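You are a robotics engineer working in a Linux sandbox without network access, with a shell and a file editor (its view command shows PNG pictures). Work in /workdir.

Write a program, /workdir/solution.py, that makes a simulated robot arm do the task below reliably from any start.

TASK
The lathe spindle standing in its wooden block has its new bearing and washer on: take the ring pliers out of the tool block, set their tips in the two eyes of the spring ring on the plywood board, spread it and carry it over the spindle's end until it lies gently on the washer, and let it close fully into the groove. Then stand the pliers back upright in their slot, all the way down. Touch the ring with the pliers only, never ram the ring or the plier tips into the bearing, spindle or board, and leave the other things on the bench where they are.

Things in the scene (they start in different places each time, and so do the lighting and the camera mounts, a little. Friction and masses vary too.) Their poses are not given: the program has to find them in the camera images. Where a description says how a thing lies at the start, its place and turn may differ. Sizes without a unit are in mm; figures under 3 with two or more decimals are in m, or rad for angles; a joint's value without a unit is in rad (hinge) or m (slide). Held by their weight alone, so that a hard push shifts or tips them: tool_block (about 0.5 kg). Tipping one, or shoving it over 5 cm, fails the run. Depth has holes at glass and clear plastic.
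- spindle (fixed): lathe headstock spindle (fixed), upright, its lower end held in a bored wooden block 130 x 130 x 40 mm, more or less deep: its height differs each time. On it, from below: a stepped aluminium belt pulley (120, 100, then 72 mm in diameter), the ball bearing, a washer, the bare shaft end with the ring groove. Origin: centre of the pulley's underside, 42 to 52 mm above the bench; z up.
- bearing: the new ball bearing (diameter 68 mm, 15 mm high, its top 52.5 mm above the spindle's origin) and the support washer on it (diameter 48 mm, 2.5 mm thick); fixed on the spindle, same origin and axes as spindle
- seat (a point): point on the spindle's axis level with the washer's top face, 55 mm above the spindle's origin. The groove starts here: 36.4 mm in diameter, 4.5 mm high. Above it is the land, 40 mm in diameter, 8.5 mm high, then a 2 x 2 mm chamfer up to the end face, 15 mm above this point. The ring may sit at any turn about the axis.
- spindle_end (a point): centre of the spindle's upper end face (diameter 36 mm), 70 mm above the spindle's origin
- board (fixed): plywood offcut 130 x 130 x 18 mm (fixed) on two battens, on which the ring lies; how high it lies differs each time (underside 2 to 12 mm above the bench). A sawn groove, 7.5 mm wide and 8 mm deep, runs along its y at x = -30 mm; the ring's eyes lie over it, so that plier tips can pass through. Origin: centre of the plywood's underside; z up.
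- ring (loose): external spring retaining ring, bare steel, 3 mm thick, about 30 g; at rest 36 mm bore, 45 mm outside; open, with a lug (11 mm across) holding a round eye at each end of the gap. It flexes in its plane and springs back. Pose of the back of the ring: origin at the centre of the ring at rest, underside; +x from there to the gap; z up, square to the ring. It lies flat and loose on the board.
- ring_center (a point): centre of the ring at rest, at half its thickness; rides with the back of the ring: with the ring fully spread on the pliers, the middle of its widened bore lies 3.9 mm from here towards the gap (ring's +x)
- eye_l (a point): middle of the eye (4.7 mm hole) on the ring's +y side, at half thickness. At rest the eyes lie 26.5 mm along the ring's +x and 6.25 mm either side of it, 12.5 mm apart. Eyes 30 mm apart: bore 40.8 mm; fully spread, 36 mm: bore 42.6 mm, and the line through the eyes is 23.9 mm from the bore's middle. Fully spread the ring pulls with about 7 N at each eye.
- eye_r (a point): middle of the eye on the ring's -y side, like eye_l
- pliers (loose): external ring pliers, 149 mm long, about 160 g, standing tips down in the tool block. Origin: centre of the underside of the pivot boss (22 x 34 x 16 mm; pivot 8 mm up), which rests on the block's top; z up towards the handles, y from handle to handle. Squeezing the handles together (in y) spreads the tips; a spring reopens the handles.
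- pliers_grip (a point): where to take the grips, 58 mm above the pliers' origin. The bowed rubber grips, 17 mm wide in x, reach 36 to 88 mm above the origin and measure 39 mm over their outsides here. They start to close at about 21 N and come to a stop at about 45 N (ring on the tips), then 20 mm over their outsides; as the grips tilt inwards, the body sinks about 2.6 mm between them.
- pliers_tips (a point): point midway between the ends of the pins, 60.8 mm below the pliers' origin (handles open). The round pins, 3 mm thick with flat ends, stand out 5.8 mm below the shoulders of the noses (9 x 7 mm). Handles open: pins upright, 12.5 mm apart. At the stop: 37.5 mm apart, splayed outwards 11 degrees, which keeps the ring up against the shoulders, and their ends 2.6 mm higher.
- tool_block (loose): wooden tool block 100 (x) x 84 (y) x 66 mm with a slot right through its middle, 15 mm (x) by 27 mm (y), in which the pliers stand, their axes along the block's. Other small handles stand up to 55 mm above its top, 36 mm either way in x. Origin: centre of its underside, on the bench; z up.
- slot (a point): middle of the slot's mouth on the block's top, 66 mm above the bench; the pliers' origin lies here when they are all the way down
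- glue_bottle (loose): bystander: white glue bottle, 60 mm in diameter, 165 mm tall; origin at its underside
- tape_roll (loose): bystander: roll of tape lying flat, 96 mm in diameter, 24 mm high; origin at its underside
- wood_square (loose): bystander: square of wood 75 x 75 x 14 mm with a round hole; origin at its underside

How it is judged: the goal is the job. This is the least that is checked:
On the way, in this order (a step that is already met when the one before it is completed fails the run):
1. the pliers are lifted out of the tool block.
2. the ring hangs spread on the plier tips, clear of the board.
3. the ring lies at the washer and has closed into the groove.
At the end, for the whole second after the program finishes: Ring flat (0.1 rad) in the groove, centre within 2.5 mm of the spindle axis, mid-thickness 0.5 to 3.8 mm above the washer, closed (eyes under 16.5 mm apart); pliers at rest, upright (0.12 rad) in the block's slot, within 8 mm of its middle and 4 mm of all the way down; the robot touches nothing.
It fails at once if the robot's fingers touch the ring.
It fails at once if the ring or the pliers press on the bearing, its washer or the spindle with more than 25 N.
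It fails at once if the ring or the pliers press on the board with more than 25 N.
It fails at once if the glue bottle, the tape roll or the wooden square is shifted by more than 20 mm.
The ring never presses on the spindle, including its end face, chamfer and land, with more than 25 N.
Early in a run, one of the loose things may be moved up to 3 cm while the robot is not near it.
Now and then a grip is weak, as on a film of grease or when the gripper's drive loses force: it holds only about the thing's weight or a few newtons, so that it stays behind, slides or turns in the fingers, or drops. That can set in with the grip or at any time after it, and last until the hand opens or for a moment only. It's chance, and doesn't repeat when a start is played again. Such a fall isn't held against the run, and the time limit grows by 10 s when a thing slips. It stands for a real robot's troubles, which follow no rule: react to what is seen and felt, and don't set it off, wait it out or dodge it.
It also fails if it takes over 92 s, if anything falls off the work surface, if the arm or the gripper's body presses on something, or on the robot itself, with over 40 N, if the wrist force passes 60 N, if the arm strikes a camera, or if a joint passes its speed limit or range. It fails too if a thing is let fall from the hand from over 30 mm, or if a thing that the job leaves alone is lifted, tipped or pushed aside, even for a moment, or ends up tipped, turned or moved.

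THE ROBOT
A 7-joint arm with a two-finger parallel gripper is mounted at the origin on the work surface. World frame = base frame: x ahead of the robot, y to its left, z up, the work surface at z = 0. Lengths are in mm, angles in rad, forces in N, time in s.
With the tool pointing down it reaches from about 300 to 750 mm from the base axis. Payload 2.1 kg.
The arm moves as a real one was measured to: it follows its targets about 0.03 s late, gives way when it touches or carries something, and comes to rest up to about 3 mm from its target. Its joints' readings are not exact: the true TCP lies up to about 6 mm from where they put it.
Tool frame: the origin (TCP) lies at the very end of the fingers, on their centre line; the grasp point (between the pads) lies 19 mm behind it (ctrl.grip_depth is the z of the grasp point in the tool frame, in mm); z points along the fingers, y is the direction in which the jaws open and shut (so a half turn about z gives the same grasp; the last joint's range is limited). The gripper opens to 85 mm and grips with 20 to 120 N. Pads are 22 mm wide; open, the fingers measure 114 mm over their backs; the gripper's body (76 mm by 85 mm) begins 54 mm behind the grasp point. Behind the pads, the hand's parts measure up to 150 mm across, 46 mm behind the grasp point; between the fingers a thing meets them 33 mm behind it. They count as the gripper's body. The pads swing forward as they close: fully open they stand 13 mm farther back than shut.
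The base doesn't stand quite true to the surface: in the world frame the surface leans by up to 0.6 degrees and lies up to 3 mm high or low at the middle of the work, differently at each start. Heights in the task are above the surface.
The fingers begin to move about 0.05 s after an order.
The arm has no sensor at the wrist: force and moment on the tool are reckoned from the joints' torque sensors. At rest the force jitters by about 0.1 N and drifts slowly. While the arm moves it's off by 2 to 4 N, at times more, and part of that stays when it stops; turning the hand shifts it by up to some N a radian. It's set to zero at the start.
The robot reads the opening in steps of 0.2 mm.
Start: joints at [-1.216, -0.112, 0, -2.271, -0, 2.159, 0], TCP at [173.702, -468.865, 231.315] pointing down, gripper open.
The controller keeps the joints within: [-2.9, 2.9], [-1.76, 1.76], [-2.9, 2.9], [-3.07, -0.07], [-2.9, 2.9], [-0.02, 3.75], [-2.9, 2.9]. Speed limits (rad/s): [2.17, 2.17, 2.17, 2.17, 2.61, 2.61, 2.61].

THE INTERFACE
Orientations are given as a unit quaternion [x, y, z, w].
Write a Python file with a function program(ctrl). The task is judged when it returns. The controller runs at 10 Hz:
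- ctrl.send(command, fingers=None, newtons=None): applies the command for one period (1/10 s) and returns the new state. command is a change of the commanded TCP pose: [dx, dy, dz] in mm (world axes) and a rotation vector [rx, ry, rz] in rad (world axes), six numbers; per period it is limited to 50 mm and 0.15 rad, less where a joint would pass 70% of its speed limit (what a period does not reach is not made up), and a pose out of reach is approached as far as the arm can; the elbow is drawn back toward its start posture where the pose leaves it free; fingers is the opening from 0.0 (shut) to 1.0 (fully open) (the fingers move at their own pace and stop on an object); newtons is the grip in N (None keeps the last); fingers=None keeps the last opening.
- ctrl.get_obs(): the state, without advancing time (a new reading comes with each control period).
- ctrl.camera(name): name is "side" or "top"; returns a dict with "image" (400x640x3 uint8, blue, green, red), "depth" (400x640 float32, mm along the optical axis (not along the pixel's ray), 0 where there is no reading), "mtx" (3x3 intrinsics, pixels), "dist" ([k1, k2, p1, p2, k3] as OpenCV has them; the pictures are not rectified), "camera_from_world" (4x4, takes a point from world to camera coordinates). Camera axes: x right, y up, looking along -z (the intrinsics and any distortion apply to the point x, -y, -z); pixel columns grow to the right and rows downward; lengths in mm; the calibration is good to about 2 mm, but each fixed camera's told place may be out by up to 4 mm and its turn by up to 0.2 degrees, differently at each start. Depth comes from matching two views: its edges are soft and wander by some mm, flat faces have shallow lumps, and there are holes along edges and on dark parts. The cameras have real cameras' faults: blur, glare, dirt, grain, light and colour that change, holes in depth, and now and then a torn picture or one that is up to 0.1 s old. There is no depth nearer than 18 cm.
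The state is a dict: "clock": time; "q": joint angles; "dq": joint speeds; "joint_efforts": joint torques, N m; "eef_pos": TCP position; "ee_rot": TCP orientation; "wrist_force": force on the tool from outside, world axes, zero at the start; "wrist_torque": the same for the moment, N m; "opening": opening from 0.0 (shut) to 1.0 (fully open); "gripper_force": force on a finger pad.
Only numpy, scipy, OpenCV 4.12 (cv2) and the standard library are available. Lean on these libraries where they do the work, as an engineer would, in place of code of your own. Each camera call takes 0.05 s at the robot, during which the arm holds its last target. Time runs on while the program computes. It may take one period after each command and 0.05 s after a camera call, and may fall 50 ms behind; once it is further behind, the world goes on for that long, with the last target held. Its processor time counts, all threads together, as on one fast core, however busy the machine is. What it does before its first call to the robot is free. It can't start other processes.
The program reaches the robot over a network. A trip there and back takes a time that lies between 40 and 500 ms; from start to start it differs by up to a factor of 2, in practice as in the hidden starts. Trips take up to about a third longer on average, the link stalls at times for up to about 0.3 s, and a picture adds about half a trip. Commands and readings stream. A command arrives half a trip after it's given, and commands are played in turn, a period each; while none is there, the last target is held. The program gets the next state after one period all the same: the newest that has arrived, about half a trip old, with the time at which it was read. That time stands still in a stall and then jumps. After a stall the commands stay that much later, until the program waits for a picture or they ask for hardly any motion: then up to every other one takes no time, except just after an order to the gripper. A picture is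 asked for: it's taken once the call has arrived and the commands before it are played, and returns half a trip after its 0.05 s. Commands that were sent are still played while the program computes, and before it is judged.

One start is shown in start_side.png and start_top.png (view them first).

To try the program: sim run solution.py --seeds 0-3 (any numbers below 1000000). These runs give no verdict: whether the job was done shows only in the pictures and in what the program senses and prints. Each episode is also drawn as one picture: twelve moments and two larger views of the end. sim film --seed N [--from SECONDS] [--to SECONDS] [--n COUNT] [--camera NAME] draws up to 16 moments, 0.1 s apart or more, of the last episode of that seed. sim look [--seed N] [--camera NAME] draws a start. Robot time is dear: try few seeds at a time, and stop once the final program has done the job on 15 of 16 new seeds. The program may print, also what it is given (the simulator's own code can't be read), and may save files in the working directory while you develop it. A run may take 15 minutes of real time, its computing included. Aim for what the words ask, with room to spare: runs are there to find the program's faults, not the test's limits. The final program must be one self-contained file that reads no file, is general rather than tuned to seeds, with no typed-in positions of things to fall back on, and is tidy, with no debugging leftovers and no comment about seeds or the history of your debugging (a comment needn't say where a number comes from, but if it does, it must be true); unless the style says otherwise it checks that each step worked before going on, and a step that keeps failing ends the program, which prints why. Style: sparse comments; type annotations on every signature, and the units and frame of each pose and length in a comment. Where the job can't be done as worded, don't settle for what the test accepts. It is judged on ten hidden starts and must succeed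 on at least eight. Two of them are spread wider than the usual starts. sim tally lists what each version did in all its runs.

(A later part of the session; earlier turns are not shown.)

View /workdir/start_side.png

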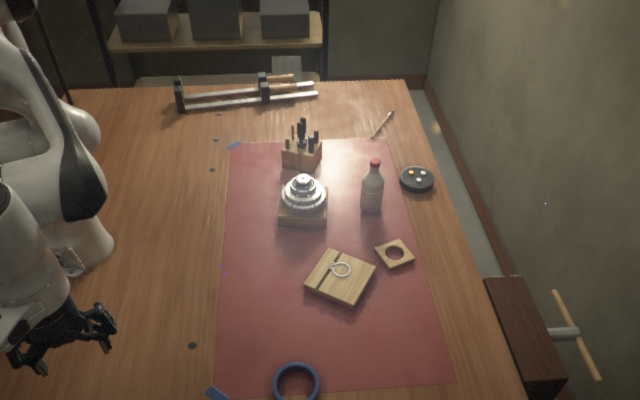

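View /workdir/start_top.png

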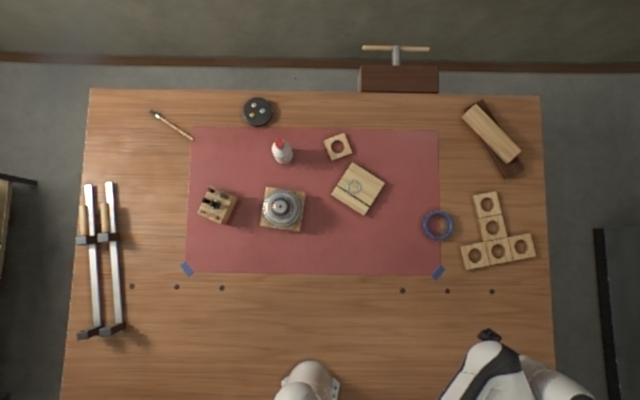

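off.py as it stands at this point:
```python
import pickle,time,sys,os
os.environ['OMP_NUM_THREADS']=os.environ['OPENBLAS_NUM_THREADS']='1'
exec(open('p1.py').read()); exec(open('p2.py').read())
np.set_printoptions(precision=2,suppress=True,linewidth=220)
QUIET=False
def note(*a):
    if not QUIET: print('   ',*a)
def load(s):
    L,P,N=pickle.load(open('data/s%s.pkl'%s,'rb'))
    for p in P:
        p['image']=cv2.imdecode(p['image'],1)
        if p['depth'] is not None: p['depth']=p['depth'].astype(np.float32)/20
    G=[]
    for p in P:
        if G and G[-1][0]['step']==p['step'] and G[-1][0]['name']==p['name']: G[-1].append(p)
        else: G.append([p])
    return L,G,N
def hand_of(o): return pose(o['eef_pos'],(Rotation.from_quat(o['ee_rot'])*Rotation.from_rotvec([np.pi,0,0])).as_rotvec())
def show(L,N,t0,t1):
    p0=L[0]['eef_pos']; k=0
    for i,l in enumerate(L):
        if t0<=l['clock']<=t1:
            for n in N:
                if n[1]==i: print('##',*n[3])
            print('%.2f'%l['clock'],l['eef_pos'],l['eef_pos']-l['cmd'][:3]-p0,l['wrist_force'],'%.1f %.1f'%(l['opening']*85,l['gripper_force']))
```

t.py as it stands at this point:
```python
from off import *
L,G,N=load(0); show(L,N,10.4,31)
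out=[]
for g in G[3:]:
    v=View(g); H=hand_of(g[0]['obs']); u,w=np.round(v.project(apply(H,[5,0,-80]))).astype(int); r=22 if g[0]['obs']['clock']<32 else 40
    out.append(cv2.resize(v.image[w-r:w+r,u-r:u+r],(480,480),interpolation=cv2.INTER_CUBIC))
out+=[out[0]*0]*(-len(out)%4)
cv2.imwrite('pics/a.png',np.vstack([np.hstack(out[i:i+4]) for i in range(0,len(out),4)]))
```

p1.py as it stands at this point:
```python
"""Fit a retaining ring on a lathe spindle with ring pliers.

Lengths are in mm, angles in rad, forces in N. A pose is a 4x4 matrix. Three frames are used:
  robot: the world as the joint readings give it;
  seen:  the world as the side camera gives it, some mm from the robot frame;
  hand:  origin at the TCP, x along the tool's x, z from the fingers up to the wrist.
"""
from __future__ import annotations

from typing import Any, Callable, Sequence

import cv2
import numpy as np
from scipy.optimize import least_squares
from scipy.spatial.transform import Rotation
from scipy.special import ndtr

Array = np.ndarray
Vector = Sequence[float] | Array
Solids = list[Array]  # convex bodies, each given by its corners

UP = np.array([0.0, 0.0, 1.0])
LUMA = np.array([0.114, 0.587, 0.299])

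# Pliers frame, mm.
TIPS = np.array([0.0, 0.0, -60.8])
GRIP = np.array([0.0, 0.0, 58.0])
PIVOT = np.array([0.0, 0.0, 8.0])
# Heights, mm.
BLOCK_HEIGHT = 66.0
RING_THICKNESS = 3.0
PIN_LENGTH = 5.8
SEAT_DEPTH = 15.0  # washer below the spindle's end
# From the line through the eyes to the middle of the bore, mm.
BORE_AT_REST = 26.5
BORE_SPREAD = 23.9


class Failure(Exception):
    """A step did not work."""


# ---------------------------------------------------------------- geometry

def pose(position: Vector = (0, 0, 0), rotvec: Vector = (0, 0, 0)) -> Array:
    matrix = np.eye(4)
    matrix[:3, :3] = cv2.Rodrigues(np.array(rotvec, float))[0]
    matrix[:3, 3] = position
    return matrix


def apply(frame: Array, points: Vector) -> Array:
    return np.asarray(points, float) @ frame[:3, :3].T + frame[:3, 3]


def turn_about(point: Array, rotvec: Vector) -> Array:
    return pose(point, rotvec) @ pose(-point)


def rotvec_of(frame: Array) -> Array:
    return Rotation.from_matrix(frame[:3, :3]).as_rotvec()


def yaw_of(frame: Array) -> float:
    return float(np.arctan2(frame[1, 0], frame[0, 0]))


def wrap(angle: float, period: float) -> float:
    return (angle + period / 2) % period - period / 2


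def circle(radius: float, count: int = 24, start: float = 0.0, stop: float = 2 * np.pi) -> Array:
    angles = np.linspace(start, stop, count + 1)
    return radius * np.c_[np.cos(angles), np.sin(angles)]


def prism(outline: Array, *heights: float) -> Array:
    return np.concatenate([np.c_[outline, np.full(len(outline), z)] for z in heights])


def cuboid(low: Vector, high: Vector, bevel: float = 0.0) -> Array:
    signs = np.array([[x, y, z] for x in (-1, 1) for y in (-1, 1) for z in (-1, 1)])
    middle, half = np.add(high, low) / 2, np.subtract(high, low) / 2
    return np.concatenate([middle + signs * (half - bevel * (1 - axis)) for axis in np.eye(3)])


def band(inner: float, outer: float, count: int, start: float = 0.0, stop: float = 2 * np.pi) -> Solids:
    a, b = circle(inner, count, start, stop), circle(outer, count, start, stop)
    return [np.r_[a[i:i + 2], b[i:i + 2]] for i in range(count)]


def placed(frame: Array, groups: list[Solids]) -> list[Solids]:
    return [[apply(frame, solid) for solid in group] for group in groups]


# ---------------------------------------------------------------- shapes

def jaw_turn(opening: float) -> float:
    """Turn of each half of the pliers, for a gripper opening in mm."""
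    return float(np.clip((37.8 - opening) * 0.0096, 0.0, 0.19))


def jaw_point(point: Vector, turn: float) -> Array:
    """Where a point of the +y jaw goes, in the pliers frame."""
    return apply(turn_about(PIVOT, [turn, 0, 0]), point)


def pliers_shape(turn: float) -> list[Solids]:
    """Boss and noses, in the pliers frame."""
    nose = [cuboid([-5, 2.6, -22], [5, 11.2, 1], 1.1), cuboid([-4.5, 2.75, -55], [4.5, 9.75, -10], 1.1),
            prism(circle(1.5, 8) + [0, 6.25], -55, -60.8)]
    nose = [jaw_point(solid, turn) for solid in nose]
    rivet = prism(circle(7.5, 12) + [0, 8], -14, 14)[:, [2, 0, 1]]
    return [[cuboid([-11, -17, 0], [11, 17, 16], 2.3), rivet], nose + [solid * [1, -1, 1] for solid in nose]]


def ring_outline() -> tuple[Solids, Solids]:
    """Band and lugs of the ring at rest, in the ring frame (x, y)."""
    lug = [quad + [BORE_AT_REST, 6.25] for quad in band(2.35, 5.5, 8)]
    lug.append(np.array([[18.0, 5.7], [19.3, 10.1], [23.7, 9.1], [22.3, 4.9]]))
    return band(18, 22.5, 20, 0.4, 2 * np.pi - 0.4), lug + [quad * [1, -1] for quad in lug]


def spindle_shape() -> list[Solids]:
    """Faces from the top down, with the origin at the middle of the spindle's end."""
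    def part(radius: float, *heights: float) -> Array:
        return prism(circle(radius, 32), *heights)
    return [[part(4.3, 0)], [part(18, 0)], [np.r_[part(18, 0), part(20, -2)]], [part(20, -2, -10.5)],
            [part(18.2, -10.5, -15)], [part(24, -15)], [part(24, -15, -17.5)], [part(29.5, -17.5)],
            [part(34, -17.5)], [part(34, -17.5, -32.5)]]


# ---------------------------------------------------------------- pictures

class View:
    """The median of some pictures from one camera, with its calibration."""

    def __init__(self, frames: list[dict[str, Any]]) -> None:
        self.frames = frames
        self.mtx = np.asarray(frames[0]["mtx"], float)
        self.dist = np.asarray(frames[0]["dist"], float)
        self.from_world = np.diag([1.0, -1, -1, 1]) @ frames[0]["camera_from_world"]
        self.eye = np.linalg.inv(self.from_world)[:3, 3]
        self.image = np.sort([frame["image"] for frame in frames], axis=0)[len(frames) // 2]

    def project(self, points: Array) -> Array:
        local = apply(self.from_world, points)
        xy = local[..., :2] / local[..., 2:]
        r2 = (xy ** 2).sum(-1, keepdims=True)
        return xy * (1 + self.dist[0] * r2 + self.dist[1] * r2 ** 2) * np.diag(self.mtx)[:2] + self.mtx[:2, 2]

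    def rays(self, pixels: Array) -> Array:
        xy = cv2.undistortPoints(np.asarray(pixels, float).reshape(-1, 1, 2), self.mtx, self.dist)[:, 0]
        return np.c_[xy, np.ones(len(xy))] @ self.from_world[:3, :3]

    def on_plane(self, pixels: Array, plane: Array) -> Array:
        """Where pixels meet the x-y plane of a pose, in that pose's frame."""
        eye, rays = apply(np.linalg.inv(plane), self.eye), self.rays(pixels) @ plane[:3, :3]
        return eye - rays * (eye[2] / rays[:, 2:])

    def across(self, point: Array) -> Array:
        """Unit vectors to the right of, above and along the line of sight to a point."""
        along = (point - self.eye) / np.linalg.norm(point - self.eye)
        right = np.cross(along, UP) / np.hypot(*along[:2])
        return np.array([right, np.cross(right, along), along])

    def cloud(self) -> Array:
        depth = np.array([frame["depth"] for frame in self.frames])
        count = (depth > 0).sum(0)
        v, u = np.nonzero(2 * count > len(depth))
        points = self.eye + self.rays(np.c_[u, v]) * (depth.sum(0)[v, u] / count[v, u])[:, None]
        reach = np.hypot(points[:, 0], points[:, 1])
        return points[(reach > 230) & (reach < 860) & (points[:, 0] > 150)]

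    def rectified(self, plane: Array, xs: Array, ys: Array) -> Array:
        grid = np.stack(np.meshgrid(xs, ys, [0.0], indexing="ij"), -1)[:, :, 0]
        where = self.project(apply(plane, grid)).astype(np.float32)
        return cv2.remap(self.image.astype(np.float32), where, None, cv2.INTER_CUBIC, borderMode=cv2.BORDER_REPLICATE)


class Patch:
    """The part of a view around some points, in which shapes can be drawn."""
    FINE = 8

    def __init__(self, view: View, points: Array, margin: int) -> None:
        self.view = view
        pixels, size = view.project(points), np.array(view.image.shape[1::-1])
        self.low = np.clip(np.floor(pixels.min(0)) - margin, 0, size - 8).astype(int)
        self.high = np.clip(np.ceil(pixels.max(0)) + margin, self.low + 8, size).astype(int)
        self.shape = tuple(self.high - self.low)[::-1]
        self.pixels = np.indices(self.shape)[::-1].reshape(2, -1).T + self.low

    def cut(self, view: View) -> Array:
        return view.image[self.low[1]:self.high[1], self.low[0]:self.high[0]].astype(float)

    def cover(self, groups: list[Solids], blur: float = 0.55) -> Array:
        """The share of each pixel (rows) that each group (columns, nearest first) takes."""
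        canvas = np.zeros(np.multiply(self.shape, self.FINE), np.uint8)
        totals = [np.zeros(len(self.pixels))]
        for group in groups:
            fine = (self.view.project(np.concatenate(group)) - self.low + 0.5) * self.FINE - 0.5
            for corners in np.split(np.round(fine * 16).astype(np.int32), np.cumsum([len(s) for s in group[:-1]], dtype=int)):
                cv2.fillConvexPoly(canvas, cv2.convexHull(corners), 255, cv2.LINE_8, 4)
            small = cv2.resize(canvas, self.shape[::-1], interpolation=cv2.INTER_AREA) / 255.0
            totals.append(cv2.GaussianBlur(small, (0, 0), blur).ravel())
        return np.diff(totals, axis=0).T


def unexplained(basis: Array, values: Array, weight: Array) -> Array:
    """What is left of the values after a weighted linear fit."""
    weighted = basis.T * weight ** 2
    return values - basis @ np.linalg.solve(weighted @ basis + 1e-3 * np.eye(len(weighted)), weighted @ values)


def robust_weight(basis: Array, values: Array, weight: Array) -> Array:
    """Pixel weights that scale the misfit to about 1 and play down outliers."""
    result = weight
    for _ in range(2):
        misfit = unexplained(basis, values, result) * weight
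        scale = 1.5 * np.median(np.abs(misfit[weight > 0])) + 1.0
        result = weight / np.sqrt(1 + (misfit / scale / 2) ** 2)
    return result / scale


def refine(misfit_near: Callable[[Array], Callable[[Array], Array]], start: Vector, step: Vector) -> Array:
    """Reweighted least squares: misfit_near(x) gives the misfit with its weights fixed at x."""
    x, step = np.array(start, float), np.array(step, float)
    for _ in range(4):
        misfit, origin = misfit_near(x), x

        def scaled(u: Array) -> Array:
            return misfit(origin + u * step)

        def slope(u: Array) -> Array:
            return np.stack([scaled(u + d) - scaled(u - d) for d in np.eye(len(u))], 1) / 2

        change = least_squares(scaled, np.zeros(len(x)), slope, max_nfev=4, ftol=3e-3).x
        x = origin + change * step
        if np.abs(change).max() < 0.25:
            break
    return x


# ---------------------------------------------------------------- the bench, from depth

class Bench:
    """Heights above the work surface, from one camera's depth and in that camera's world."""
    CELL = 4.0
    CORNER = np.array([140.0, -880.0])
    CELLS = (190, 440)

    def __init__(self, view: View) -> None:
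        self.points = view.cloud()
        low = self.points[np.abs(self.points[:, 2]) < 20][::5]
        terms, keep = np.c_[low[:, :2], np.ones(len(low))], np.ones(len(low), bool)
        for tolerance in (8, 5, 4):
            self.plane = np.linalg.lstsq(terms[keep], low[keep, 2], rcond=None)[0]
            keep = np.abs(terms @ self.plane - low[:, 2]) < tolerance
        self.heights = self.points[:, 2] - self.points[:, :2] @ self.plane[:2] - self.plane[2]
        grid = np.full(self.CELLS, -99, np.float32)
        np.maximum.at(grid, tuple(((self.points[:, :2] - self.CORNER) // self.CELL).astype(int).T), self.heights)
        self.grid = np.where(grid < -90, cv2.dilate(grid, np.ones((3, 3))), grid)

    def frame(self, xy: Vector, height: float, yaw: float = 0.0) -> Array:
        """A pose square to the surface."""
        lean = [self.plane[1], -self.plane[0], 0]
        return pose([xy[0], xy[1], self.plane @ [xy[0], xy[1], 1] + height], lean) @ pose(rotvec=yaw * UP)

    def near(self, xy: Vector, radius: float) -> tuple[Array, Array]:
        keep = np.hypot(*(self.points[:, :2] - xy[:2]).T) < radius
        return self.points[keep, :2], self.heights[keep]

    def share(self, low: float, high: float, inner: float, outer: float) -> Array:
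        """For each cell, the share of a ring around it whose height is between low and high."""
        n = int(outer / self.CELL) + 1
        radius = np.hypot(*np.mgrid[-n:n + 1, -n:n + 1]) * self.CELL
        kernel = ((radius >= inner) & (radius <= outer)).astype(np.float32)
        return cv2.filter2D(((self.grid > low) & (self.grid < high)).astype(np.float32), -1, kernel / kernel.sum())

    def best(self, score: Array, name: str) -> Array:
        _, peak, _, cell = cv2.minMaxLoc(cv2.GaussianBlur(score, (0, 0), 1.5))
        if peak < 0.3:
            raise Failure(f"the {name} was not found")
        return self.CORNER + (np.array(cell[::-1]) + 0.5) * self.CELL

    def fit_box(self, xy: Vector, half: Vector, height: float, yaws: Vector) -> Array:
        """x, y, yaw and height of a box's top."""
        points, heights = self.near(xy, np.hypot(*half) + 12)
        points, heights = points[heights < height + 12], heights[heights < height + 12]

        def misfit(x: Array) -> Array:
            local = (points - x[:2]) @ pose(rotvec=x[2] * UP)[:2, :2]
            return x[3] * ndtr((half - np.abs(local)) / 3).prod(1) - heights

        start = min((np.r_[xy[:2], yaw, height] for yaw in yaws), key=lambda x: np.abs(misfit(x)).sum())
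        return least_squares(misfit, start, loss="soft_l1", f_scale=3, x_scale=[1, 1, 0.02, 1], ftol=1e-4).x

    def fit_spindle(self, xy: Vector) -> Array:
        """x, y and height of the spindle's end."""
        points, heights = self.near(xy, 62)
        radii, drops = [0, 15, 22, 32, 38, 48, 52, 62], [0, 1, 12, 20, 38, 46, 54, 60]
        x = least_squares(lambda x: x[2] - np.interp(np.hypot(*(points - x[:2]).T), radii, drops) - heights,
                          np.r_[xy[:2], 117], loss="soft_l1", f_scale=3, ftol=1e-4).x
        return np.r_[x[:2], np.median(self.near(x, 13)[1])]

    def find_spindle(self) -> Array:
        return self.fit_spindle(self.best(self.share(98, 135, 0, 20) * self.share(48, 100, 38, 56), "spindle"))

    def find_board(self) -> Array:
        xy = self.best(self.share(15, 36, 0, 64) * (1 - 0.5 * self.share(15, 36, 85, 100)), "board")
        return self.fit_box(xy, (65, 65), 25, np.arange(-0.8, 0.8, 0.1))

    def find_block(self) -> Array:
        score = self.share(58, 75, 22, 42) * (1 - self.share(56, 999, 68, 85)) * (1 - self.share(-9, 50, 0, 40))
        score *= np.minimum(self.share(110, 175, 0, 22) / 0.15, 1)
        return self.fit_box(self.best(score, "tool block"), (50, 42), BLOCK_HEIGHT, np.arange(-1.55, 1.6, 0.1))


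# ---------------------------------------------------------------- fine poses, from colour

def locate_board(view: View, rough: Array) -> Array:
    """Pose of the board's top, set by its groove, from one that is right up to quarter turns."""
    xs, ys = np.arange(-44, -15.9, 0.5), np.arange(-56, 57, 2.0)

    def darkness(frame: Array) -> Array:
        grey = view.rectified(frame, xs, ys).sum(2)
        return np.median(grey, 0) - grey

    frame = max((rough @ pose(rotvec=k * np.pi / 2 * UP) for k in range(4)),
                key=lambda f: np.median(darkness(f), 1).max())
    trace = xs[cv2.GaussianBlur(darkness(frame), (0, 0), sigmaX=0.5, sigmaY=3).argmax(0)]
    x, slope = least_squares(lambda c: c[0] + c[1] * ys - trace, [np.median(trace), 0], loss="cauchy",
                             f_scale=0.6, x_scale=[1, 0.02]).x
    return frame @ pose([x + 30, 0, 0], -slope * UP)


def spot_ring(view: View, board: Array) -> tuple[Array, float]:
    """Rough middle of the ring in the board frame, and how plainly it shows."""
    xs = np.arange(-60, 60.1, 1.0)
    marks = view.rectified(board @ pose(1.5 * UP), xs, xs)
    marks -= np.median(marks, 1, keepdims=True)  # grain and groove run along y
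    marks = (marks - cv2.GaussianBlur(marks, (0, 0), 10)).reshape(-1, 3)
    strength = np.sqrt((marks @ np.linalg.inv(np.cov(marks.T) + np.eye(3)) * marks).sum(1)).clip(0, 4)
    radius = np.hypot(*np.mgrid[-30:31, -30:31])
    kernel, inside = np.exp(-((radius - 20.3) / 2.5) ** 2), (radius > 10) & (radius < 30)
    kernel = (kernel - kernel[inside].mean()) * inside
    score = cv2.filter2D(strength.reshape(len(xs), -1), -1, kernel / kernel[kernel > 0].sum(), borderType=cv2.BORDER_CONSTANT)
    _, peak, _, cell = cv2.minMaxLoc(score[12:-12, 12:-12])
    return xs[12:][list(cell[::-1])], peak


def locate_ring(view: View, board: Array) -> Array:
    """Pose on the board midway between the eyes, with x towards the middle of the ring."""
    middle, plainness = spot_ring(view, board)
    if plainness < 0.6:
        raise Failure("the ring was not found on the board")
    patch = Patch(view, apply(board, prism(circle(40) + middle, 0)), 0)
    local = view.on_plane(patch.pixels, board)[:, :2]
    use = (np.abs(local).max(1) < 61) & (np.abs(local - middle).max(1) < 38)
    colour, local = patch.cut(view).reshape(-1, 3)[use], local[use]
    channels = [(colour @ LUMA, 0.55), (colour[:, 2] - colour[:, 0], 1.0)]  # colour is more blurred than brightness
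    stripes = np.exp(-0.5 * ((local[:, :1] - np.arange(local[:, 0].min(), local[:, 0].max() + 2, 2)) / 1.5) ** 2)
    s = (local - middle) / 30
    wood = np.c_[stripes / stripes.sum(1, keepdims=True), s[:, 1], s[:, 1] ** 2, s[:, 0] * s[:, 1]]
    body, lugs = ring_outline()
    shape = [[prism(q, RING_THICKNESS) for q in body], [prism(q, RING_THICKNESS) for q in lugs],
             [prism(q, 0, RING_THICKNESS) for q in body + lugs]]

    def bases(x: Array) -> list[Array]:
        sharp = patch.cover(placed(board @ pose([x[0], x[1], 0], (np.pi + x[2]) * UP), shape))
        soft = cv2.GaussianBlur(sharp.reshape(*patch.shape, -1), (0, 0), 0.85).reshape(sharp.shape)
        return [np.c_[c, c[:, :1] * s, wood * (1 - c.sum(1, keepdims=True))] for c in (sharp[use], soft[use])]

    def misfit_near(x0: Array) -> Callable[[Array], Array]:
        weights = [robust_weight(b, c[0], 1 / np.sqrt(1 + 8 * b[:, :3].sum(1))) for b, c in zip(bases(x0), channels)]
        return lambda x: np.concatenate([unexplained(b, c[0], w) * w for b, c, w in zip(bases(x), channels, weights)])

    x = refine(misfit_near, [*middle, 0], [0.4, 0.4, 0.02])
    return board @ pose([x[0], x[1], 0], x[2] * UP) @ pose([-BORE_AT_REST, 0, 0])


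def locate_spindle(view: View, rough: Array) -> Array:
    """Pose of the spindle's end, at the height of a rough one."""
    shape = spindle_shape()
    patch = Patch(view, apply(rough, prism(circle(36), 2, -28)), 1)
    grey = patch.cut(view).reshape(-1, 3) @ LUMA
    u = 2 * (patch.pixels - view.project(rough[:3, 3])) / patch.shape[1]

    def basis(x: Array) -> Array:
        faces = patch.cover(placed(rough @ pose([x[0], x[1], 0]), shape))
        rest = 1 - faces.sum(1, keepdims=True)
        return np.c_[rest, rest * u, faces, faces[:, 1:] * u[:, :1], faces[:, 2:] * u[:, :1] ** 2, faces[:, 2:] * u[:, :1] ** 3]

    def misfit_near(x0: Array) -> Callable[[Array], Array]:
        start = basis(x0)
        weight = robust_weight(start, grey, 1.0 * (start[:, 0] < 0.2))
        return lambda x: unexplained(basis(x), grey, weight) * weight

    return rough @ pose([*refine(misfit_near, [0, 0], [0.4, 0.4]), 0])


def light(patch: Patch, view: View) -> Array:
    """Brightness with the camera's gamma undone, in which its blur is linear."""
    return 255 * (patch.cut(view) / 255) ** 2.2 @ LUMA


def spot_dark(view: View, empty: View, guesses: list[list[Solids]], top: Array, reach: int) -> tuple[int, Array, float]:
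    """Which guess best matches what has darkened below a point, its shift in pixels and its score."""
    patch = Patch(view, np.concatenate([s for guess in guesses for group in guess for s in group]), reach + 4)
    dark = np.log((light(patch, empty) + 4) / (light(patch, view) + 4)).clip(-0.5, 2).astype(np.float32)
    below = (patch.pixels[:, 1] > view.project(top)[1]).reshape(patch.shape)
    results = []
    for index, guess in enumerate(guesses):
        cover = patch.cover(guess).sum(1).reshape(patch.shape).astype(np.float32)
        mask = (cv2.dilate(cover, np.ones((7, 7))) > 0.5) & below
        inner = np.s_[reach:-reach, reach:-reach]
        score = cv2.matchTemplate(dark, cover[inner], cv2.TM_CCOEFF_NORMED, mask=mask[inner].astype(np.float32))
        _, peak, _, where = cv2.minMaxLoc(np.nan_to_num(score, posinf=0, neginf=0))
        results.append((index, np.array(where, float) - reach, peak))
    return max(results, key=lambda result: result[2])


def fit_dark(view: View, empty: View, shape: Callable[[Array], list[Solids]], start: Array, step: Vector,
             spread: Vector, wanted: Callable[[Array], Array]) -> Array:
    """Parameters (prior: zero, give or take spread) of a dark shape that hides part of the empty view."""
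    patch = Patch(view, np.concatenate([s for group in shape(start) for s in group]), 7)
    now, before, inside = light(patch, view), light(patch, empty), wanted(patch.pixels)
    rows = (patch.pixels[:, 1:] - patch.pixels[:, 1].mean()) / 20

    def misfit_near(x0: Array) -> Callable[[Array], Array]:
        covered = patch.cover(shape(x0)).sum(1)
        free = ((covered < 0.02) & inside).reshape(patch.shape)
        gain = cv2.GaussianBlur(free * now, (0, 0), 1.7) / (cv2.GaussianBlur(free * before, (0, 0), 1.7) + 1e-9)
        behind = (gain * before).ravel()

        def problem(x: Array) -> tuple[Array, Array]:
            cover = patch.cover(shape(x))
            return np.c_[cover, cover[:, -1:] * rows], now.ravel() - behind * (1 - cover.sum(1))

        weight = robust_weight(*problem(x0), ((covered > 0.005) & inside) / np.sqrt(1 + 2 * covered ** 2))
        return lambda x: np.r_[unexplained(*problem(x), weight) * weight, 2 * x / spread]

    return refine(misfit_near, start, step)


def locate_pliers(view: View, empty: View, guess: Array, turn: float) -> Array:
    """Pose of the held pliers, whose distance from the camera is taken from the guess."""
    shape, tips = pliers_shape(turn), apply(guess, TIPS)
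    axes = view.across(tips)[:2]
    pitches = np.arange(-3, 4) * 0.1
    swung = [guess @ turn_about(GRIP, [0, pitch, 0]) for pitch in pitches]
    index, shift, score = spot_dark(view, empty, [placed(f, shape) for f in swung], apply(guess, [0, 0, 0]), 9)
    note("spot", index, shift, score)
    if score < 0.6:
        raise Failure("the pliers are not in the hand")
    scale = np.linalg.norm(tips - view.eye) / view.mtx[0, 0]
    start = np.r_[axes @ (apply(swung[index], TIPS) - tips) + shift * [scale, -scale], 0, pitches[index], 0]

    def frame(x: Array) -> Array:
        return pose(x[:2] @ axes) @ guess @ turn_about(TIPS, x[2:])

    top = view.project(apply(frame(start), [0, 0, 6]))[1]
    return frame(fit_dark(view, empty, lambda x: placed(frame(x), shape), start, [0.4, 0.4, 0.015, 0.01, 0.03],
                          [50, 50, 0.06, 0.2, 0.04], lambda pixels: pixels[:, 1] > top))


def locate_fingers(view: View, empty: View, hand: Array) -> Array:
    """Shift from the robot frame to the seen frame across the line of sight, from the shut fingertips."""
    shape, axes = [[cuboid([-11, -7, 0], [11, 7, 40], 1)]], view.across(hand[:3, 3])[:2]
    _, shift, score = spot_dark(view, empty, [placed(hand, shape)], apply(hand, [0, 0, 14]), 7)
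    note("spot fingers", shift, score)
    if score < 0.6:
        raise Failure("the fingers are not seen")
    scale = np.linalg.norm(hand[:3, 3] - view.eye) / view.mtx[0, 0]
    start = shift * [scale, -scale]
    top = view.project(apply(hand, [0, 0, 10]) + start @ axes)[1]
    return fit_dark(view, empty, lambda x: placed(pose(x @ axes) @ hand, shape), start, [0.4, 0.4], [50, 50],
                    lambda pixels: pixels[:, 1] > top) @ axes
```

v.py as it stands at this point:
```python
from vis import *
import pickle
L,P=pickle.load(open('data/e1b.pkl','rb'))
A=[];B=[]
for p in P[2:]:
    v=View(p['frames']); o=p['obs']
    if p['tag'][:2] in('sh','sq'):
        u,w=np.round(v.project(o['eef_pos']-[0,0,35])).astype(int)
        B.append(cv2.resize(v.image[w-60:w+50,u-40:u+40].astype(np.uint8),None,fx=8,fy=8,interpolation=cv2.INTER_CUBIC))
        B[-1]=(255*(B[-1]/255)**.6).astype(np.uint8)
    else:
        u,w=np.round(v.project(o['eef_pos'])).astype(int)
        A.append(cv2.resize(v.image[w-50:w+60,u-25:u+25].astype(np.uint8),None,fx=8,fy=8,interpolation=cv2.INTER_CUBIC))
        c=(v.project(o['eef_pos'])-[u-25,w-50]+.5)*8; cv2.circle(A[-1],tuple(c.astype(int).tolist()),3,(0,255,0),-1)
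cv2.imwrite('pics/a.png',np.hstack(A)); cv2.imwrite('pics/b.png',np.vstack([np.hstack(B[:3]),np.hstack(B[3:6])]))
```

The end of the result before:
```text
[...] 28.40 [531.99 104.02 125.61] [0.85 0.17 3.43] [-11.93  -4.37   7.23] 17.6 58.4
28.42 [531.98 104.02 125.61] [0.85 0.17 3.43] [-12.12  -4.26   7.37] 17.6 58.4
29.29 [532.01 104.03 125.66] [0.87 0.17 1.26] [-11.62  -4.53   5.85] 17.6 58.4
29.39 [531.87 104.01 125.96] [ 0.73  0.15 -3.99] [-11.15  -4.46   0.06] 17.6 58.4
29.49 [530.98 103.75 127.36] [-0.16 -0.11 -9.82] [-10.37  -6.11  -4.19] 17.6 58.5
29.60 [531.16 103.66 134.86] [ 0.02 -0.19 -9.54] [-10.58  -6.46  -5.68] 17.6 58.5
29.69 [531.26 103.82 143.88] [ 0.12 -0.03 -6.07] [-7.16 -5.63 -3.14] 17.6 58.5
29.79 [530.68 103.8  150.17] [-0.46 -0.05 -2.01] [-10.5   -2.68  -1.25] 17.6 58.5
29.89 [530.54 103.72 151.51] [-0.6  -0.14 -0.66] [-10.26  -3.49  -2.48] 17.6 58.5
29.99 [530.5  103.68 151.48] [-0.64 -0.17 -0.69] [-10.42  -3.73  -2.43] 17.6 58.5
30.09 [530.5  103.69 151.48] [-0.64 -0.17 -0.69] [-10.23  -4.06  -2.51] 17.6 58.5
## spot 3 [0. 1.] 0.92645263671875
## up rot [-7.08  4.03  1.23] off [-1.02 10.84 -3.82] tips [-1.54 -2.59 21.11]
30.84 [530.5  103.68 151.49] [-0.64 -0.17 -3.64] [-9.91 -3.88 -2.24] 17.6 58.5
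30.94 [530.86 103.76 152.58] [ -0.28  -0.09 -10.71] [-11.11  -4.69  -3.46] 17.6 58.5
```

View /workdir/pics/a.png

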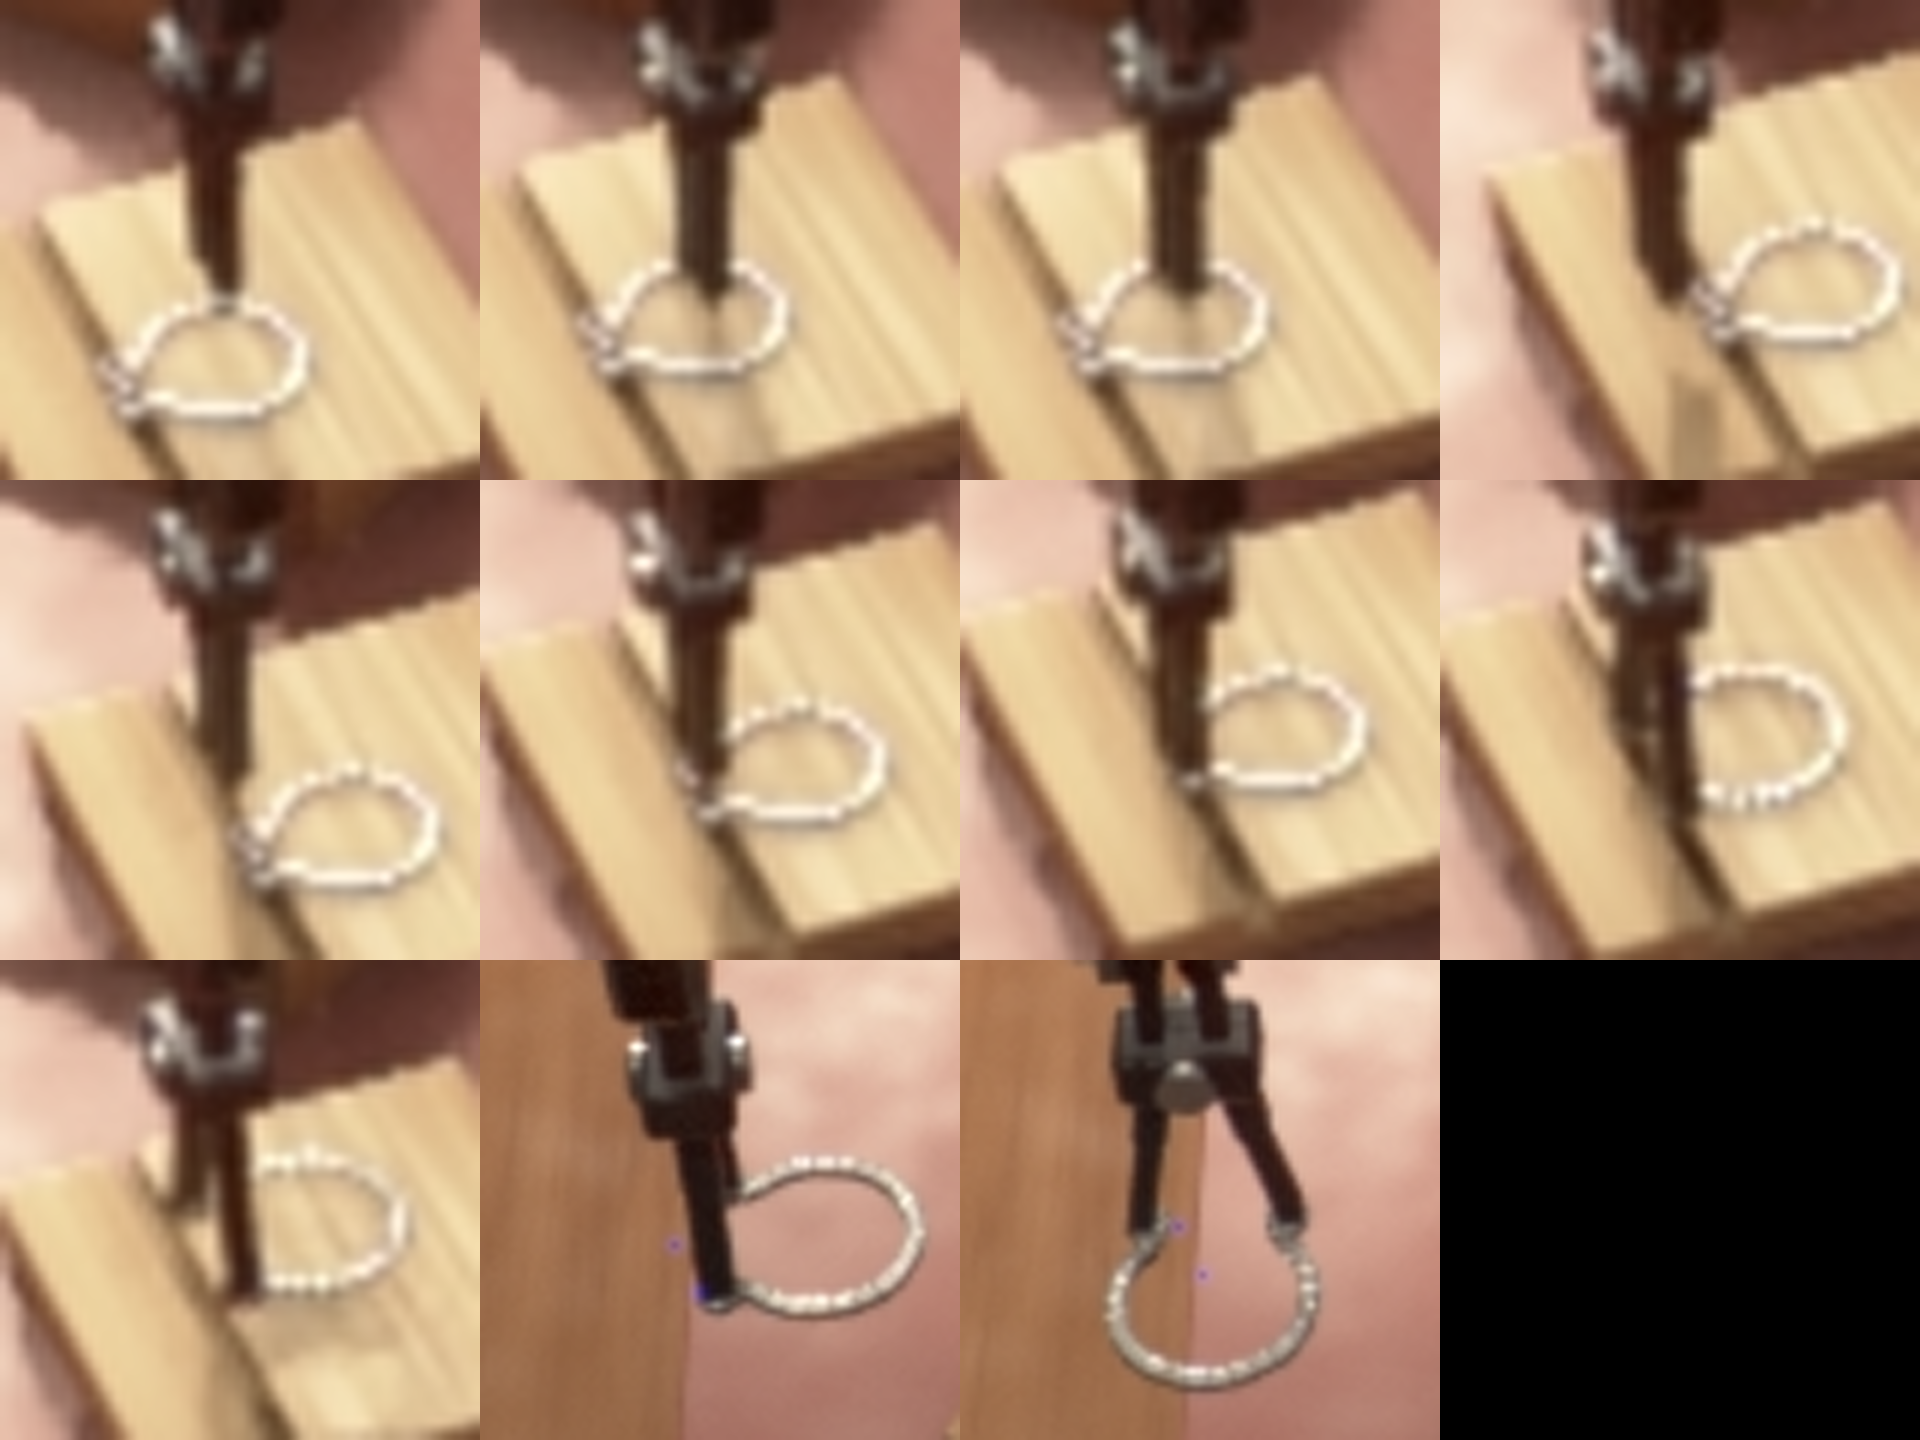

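```bash
cd /workdir; cat > t.py <<'E'
import off
from off import *
L,G,N=load(0); empty=View(G[1]); out=[]
for g in G[-3:]:
    v=View(g); H=hand_of(g[0]['obs'])
    P=locate_pliers(v,empty,pose([-1,6,0])@H@pose([0,0,-43]),.19); P=locate_pliers(v,empty,P,.19); print(rotvec_of(np.linalg.inv(H)@P)*100, rotvec_of(H)*100)
    pt=Patch(v,apply(P,cuboid([-10,-30,-65],[55,30,16])),4); im=cv2.resize(pt.cut(v).astype(np.uint8),None,fx=14,fy=14,interpolation=cv2.INTER_CUBIC)
    def dr(q,c,hull=True):
        u=((v.project(q)-pt.low+.5)*14).astype(np.int32); cv2.polylines(im,[cv2.convexHull(u) if hull else u],hull,c,1)
    for q in sum(placed(P,pliers_shape(.19)),[]): dr(q,(0,255,0))
    zt=jaw_point([0,6.25,-55],.19); print(zt,jaw_point([0,6.25,-60.8],.19))
    for r in (21.3,25.8):
        dr(apply(P,prism(circle(r,40,-2.5,2.5)+[23.9,0],zt[2]-.7)),(255,0,0),False)
    out.append(im)
h=max(o.shape[0] for o in out)
cv2.imwrite('pics/a.png',np.hstack([np.pad(o,((0,h-o.shape[0]),(0,0),(0,0))) for o in out]))
E
python3 t.py
```

View /workdir/pics/a.png

```text
    spot 3 [0. 1.] 0.8984641432762146
    spot 3 [0. 0.] 0.9353178143501282
[-8.61  5.    2.08] [ 2.88 -0.66 34.83]
[  0.    18.04 -52.69] [  0.    19.13 -58.38]
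    spot 3 [3. 2.] 0.942326009273529
    spot 3 [0. 0.] 0.9660523533821106
[-4.77  0.05  0.78] [ 0.2  -0.12  0.25]
[  0.    18.04 -52.69] [  0.    19.13 -58.38]
    spot 3 [1. 1.] 0.9227792620658875
    spot 3 [0. 0.] 0.9378196597099304
[-1.48  0.95  2.87] [   0.14    0.06 -156.74]
[  0.    18.04 -52.69] [  0.    19.13 -58.38]
```

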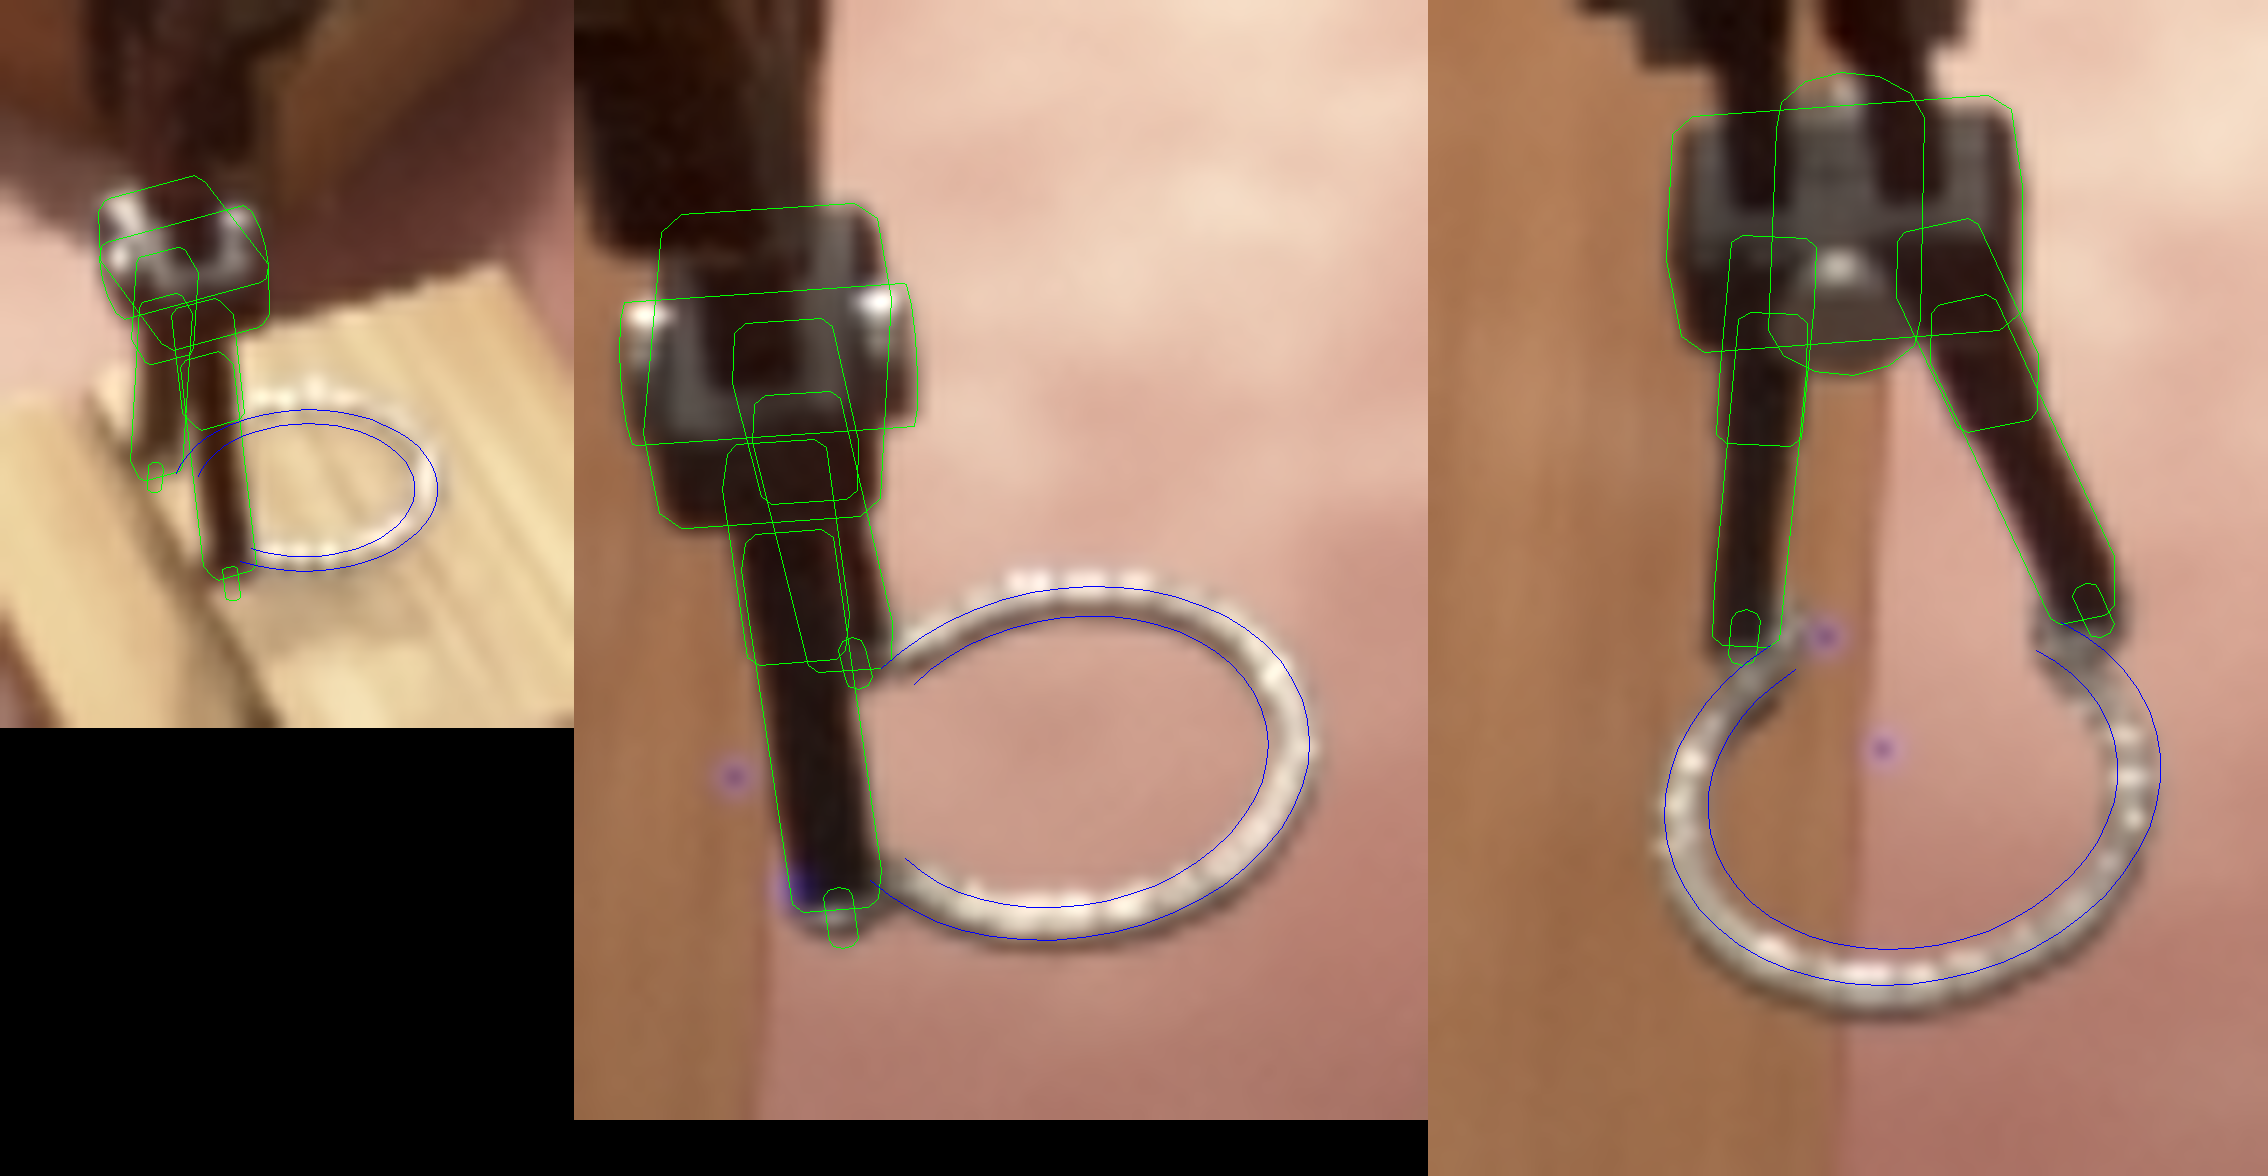

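```bash
cd /workdir; python3 - <<'E'
s=open('p1.py').read()
s=s.replace('''def ring_outline()''','''def spread_ring_shape(tilt: float = 0.0) -> list[Solids]:
    """Top and sides of the ring on the spread tips, in the pliers frame; a tilt raises its back."""
    parts = [quad + [BORE_SPREAD, 0] for quad in band(21.3, 25.8, 16, -2.45, 2.45)]
    parts += [circle(5.5, 8) + [0, side * 18] for side in (-1, 1)]
    return placed(pose(RING_TOP * UP, [0, -tilt, 0]),
                  [[prism(part, 0) for part in parts], [prism(part, 0, -RING_THICKNESS) for part in parts]])


def ring_outline()''')
s=s.replace('''# Heights, mm.''','''RING_TOP = -53.3  # z of the ring's top face on the spread tips
# Heights, mm.''')
s=s[:s.index('def fit_dark')]+'''class Outline:
    """Compares a picture with a shape drawn in front of the empty view."""

    def __init__(self, view: View, empty: View, shape: list[Solids], top: Array) -> None:
        self.patch = Patch(view, np.concatenate([solid for group in shape for solid in group]), 7)
        self.now, self.before = light(self.patch, view), light(self.patch, empty)
        self.inside = self.patch.pixels[:, 1] > view.project(top)[1]
        self.rows = (self.patch.pixels[:, 1:] - self.patch.pixels[:, 1].mean()) / 20

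    def misfit_near(self, shape: list[Solids]) -> Callable[[list[Solids]], Array]:
        """The first two groups are dark; any further ones are shiny, and count for less."""
        cover = self.patch.cover(shape)
        covered = cover.sum(1)
        free = ((covered < 0.02) & self.inside).reshape(self.patch.shape)
        shade = cv2.GaussianBlur(free * self.now, (0, 0), 1.7) / (cv2.GaussianBlur(free * self.before, (0, 0), 1.7) + 1e-9)
        behind = (shade * self.before).ravel()

        def problem(c: Array) -> tuple[Array, Array]:
            return np.c_[c, c[:, 1:3] * self.rows], self.now.ravel() - behind * (1 - c.sum(1))

        trust = ((covered > 0.005) & self.inside) / np.sqrt(1 + 2 * covered ** 2 + 12 * cover[:, 2:].sum(1))
        weight = robust_weight(*problem(cover), trust)
        return lambda moved: unexplained(*problem(self.patch.cover(moved)), weight) * weight


def pixel_shift(view: View, point: Array, shift: Array) -> Array:
    """A shift in pixels as mm to the right of and above the line of sight to a point."""
    return view.across(point)[:2] @ (view.on_plane(view.project(point) + shift, pose(point))[0])


def locate_fingers(view: View, empty: View, hand: Array) -> Array:
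    """Shift from the robot frame to the seen frame across the line of sight, from the shut fingertips."""
    axes = view.across(hand[:3, 3])[:2]

    def shape(x: Array) -> list[Solids]:
        return placed(pose(x @ axes) @ hand, [[cuboid([-11, -7, 0], [11, 7, 40], 1)]])

    _, shift, score = spot_dark(view, empty, [shape(np.zeros(2))], apply(hand, [0, 0, 14]), 7)
    note("spot fingers", shift, score)
    if score < 0.6:
        raise Failure("the fingers are not seen")
    start = pixel_shift(view, hand[:3, 3], shift)
    outline = Outline(view, empty, shape(start), apply(hand, [0, 0, 10]) + start @ axes)

    def misfit_near(x0: Array) -> Callable[[Array], Array]:
        misfit = outline.misfit_near(shape(x0))
        return lambda x: misfit(shape(x))

    return refine(misfit_near, start, [0.4, 0.4]) @ axes


def locate_pliers(looks: list[tuple[View, Array]], empty: View, grip: Array, turn: float, with_ring: bool,
                  slack: Vector) -> tuple[Array, Array]:
    """From views and the hand's expected seen pose in each: the hand's shift across the line of sight and
    the pliers' pose in the hand. slack: how far roll, pitch and yaw may be from those of grip."""
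    shape = pliers_shape(turn) + (spread_ring_shape() if with_ring else [])
    view, hand = looks[-1]
    axes = view.across(apply(hand @ grip, TIPS))[:2]

    def held(x: Array) -> Array:
        return grip @ pose([x[5], 0, 0]) @ turn_about(GRIP, x[2:5])

    def drawn(x: Array, hand: Array) -> list[Solids]:
        return placed(pose(x[:2] @ axes) @ hand @ held(x), shape)

    starts = [np.array([0, 0, 0, pitch, 0, 0]) for pitch in np.arange(-3, 4) * 0.1]
    index, shift, score = spot_dark(view, empty, [drawn(x, hand)[:2] for x in starts], (hand @ grip)[:3, 3], 9)
    note("spot", index, shift, score)
    if score < 0.6:
        raise Failure("the pliers are not in the hand")
    start = starts[index]
    start[:2] = pixel_shift(view, apply(hand @ grip, TIPS), shift)
    outlines = [Outline(v, empty, drawn(start, h), apply(h @ held(start), [0, 0, 6]) + start[:2] @ axes) for v, h in looks]
    spread = np.r_[50, 50, slack, 1.0 if len(looks) > 1 else 0.1]
    # The tips' place is fitted rather than the grips', so that it stays put while the turns are tried.
    lever = np.zeros((6, 6))
    lever[:2, 2:5] = -axes @ (hand @ grip)[:3, :3] @ np.cross(np.eye(3), TIPS - GRIP).T
    mix = np.eye(6) + lever

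    def misfit_near(y0: Array) -> Callable[[Array], Array]:
        misfits = [outline.misfit_near(drawn(mix @ y0, h)) for outline, (_, h) in zip(outlines, looks)]
        return lambda y: np.concatenate([misfit(drawn(mix @ y, h)) for misfit, (_, h) in zip(misfits, looks)]
                                        + [3 * (mix @ y) / spread])

    x = mix @ refine(misfit_near, np.linalg.solve(mix, start), [0.4, 0.4, 0.008, 0.008, 0.025, 0.4])
    return x[:2] @ axes, held(x)

'''
open('p1.py','w').write(s)
E
cat > t.py <<'E'
import off
from off import *
L,G,N=load(0); empty=View(G[1]); out=[]
def lk(g): return (View(g),pose([-1,6,0])@hand_of(g[0]['obs']))
def pr(r): print(r[0],rotvec_of(r[1])*100,apply(r[1],TIPS),time.process_time()-t)
for gs in ([G[-2],G[-1]],[G[-1]],[G[-2]],[G[-3]]):
    t=time.process_time(); pr(locate_pliers([lk(g) for g in gs],empty,pose([0,0,-43]),.19,True,[.05,.1,.05]))
for g in G[3:9]:
    t=time.process_time(); pr(locate_pliers([lk(g)],empty,pose([0,0,-39])@turn_about(GRIP,[-.015,0,0]),0,False,[.005,.02,.02]))
L,PP=pickle.load(open('data/e1b.pkl','rb')); bg=View(PP[0]['frames'])
for ids in ([7,9],[7,8],[8,9]):
    t=time.process_time(); pr(locate_pliers([(View(PP[i]['frames']),hand_of(PP[i]['obs'])) for i in ids],bg,pose([0,0,-39]),0,False,[.05,.1,.05]))
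E
python3 t.py
```

```text
    spot 3 [1. 1.] 0.9227792620658875
[ 3.05 -0.61 -1.04] [-1.44  0.53  0.79] [   0.54   -1.71 -103.79] 0.336720649
    spot 3 [1. 1.] 0.9227792620658875
[ 3.09 -1.19 -1.54] [-1.64  0.41  1.41] [  -0.45   -1.95 -103.78] 0.15780785100000005
    spot 3 [3. 2.] 0.942326009273529
[ 3.91 -0.81 -1.36] [-1.06  0.08  0.41] [  -0.09   -1.26 -103.79] 0.23155605
    spot 3 [0. 1.] 0.8984641432762146
[-0.27  1.34  1.5 ] [-3.5   2.34  0.72] [  -2.75   -4.17 -103.69] 0.17256081499999998
    spot 3 [0. 0.] 0.9292407035827637
[-1.16  0.68  0.73] [-1.57 -0.36 -2.34] [  0.4   -1.87 -99.78] 0.07942864000000016
    spot 3 [0. 0.] 0.9328851103782654
[-0.58  0.39  0.41] [-1.61  0.51 -2.51] [ -0.63  -1.9  -99.78] 0.087919474
    spot 3 [0. 0.] 0.941658616065979
[-0.39  0.49  0.54] [-1.49  0.59 -1.2 ] [ -0.71  -1.77 -99.78] 0.07492804899999994
    spot 3 [0. 0.] 0.9608973264694214
[-0.27  0.7   0.78] [-1.54  0.72 -2.07] [ -0.88  -1.82 -99.78] 0.08165015200000014
    spot 3 [-1. -1.] 0.921381413936615
[-0.11  0.9   1.02] [-1.62  1.34 -1.66] [ -1.6   -1.92 -99.77] 0.08623532200000006
    spot 3 [ 0. -1.] 0.95278400182724
[-0.42  0.75  0.82] [-1.48  0.67 -1.8 ] [ -0.81  -1.75 -99.78] 0.08687237399999992
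    spot 3 [-1. -1.] 0.9042893648147583
[ 2.61  0.49 -0.05] [-4.24  0.49  3.72] [ -0.37  -5.05 -99.69] 0.19613589499999984
    spot 4 [4. 5.] 0.9587644338607788
[ 3.01  0.28 -0.3 ] [-4.32  0.93  3.06] [ -0.97  -5.15 -99.68] 0.24484997400000008
    spot 3 [-1. -1.] 0.9042893648147583
[ 2.85  0.5  -0.08] [-4.49  0.74  2.96] [ -0.44  -5.35 -99.68] 0.2151570930000002
```

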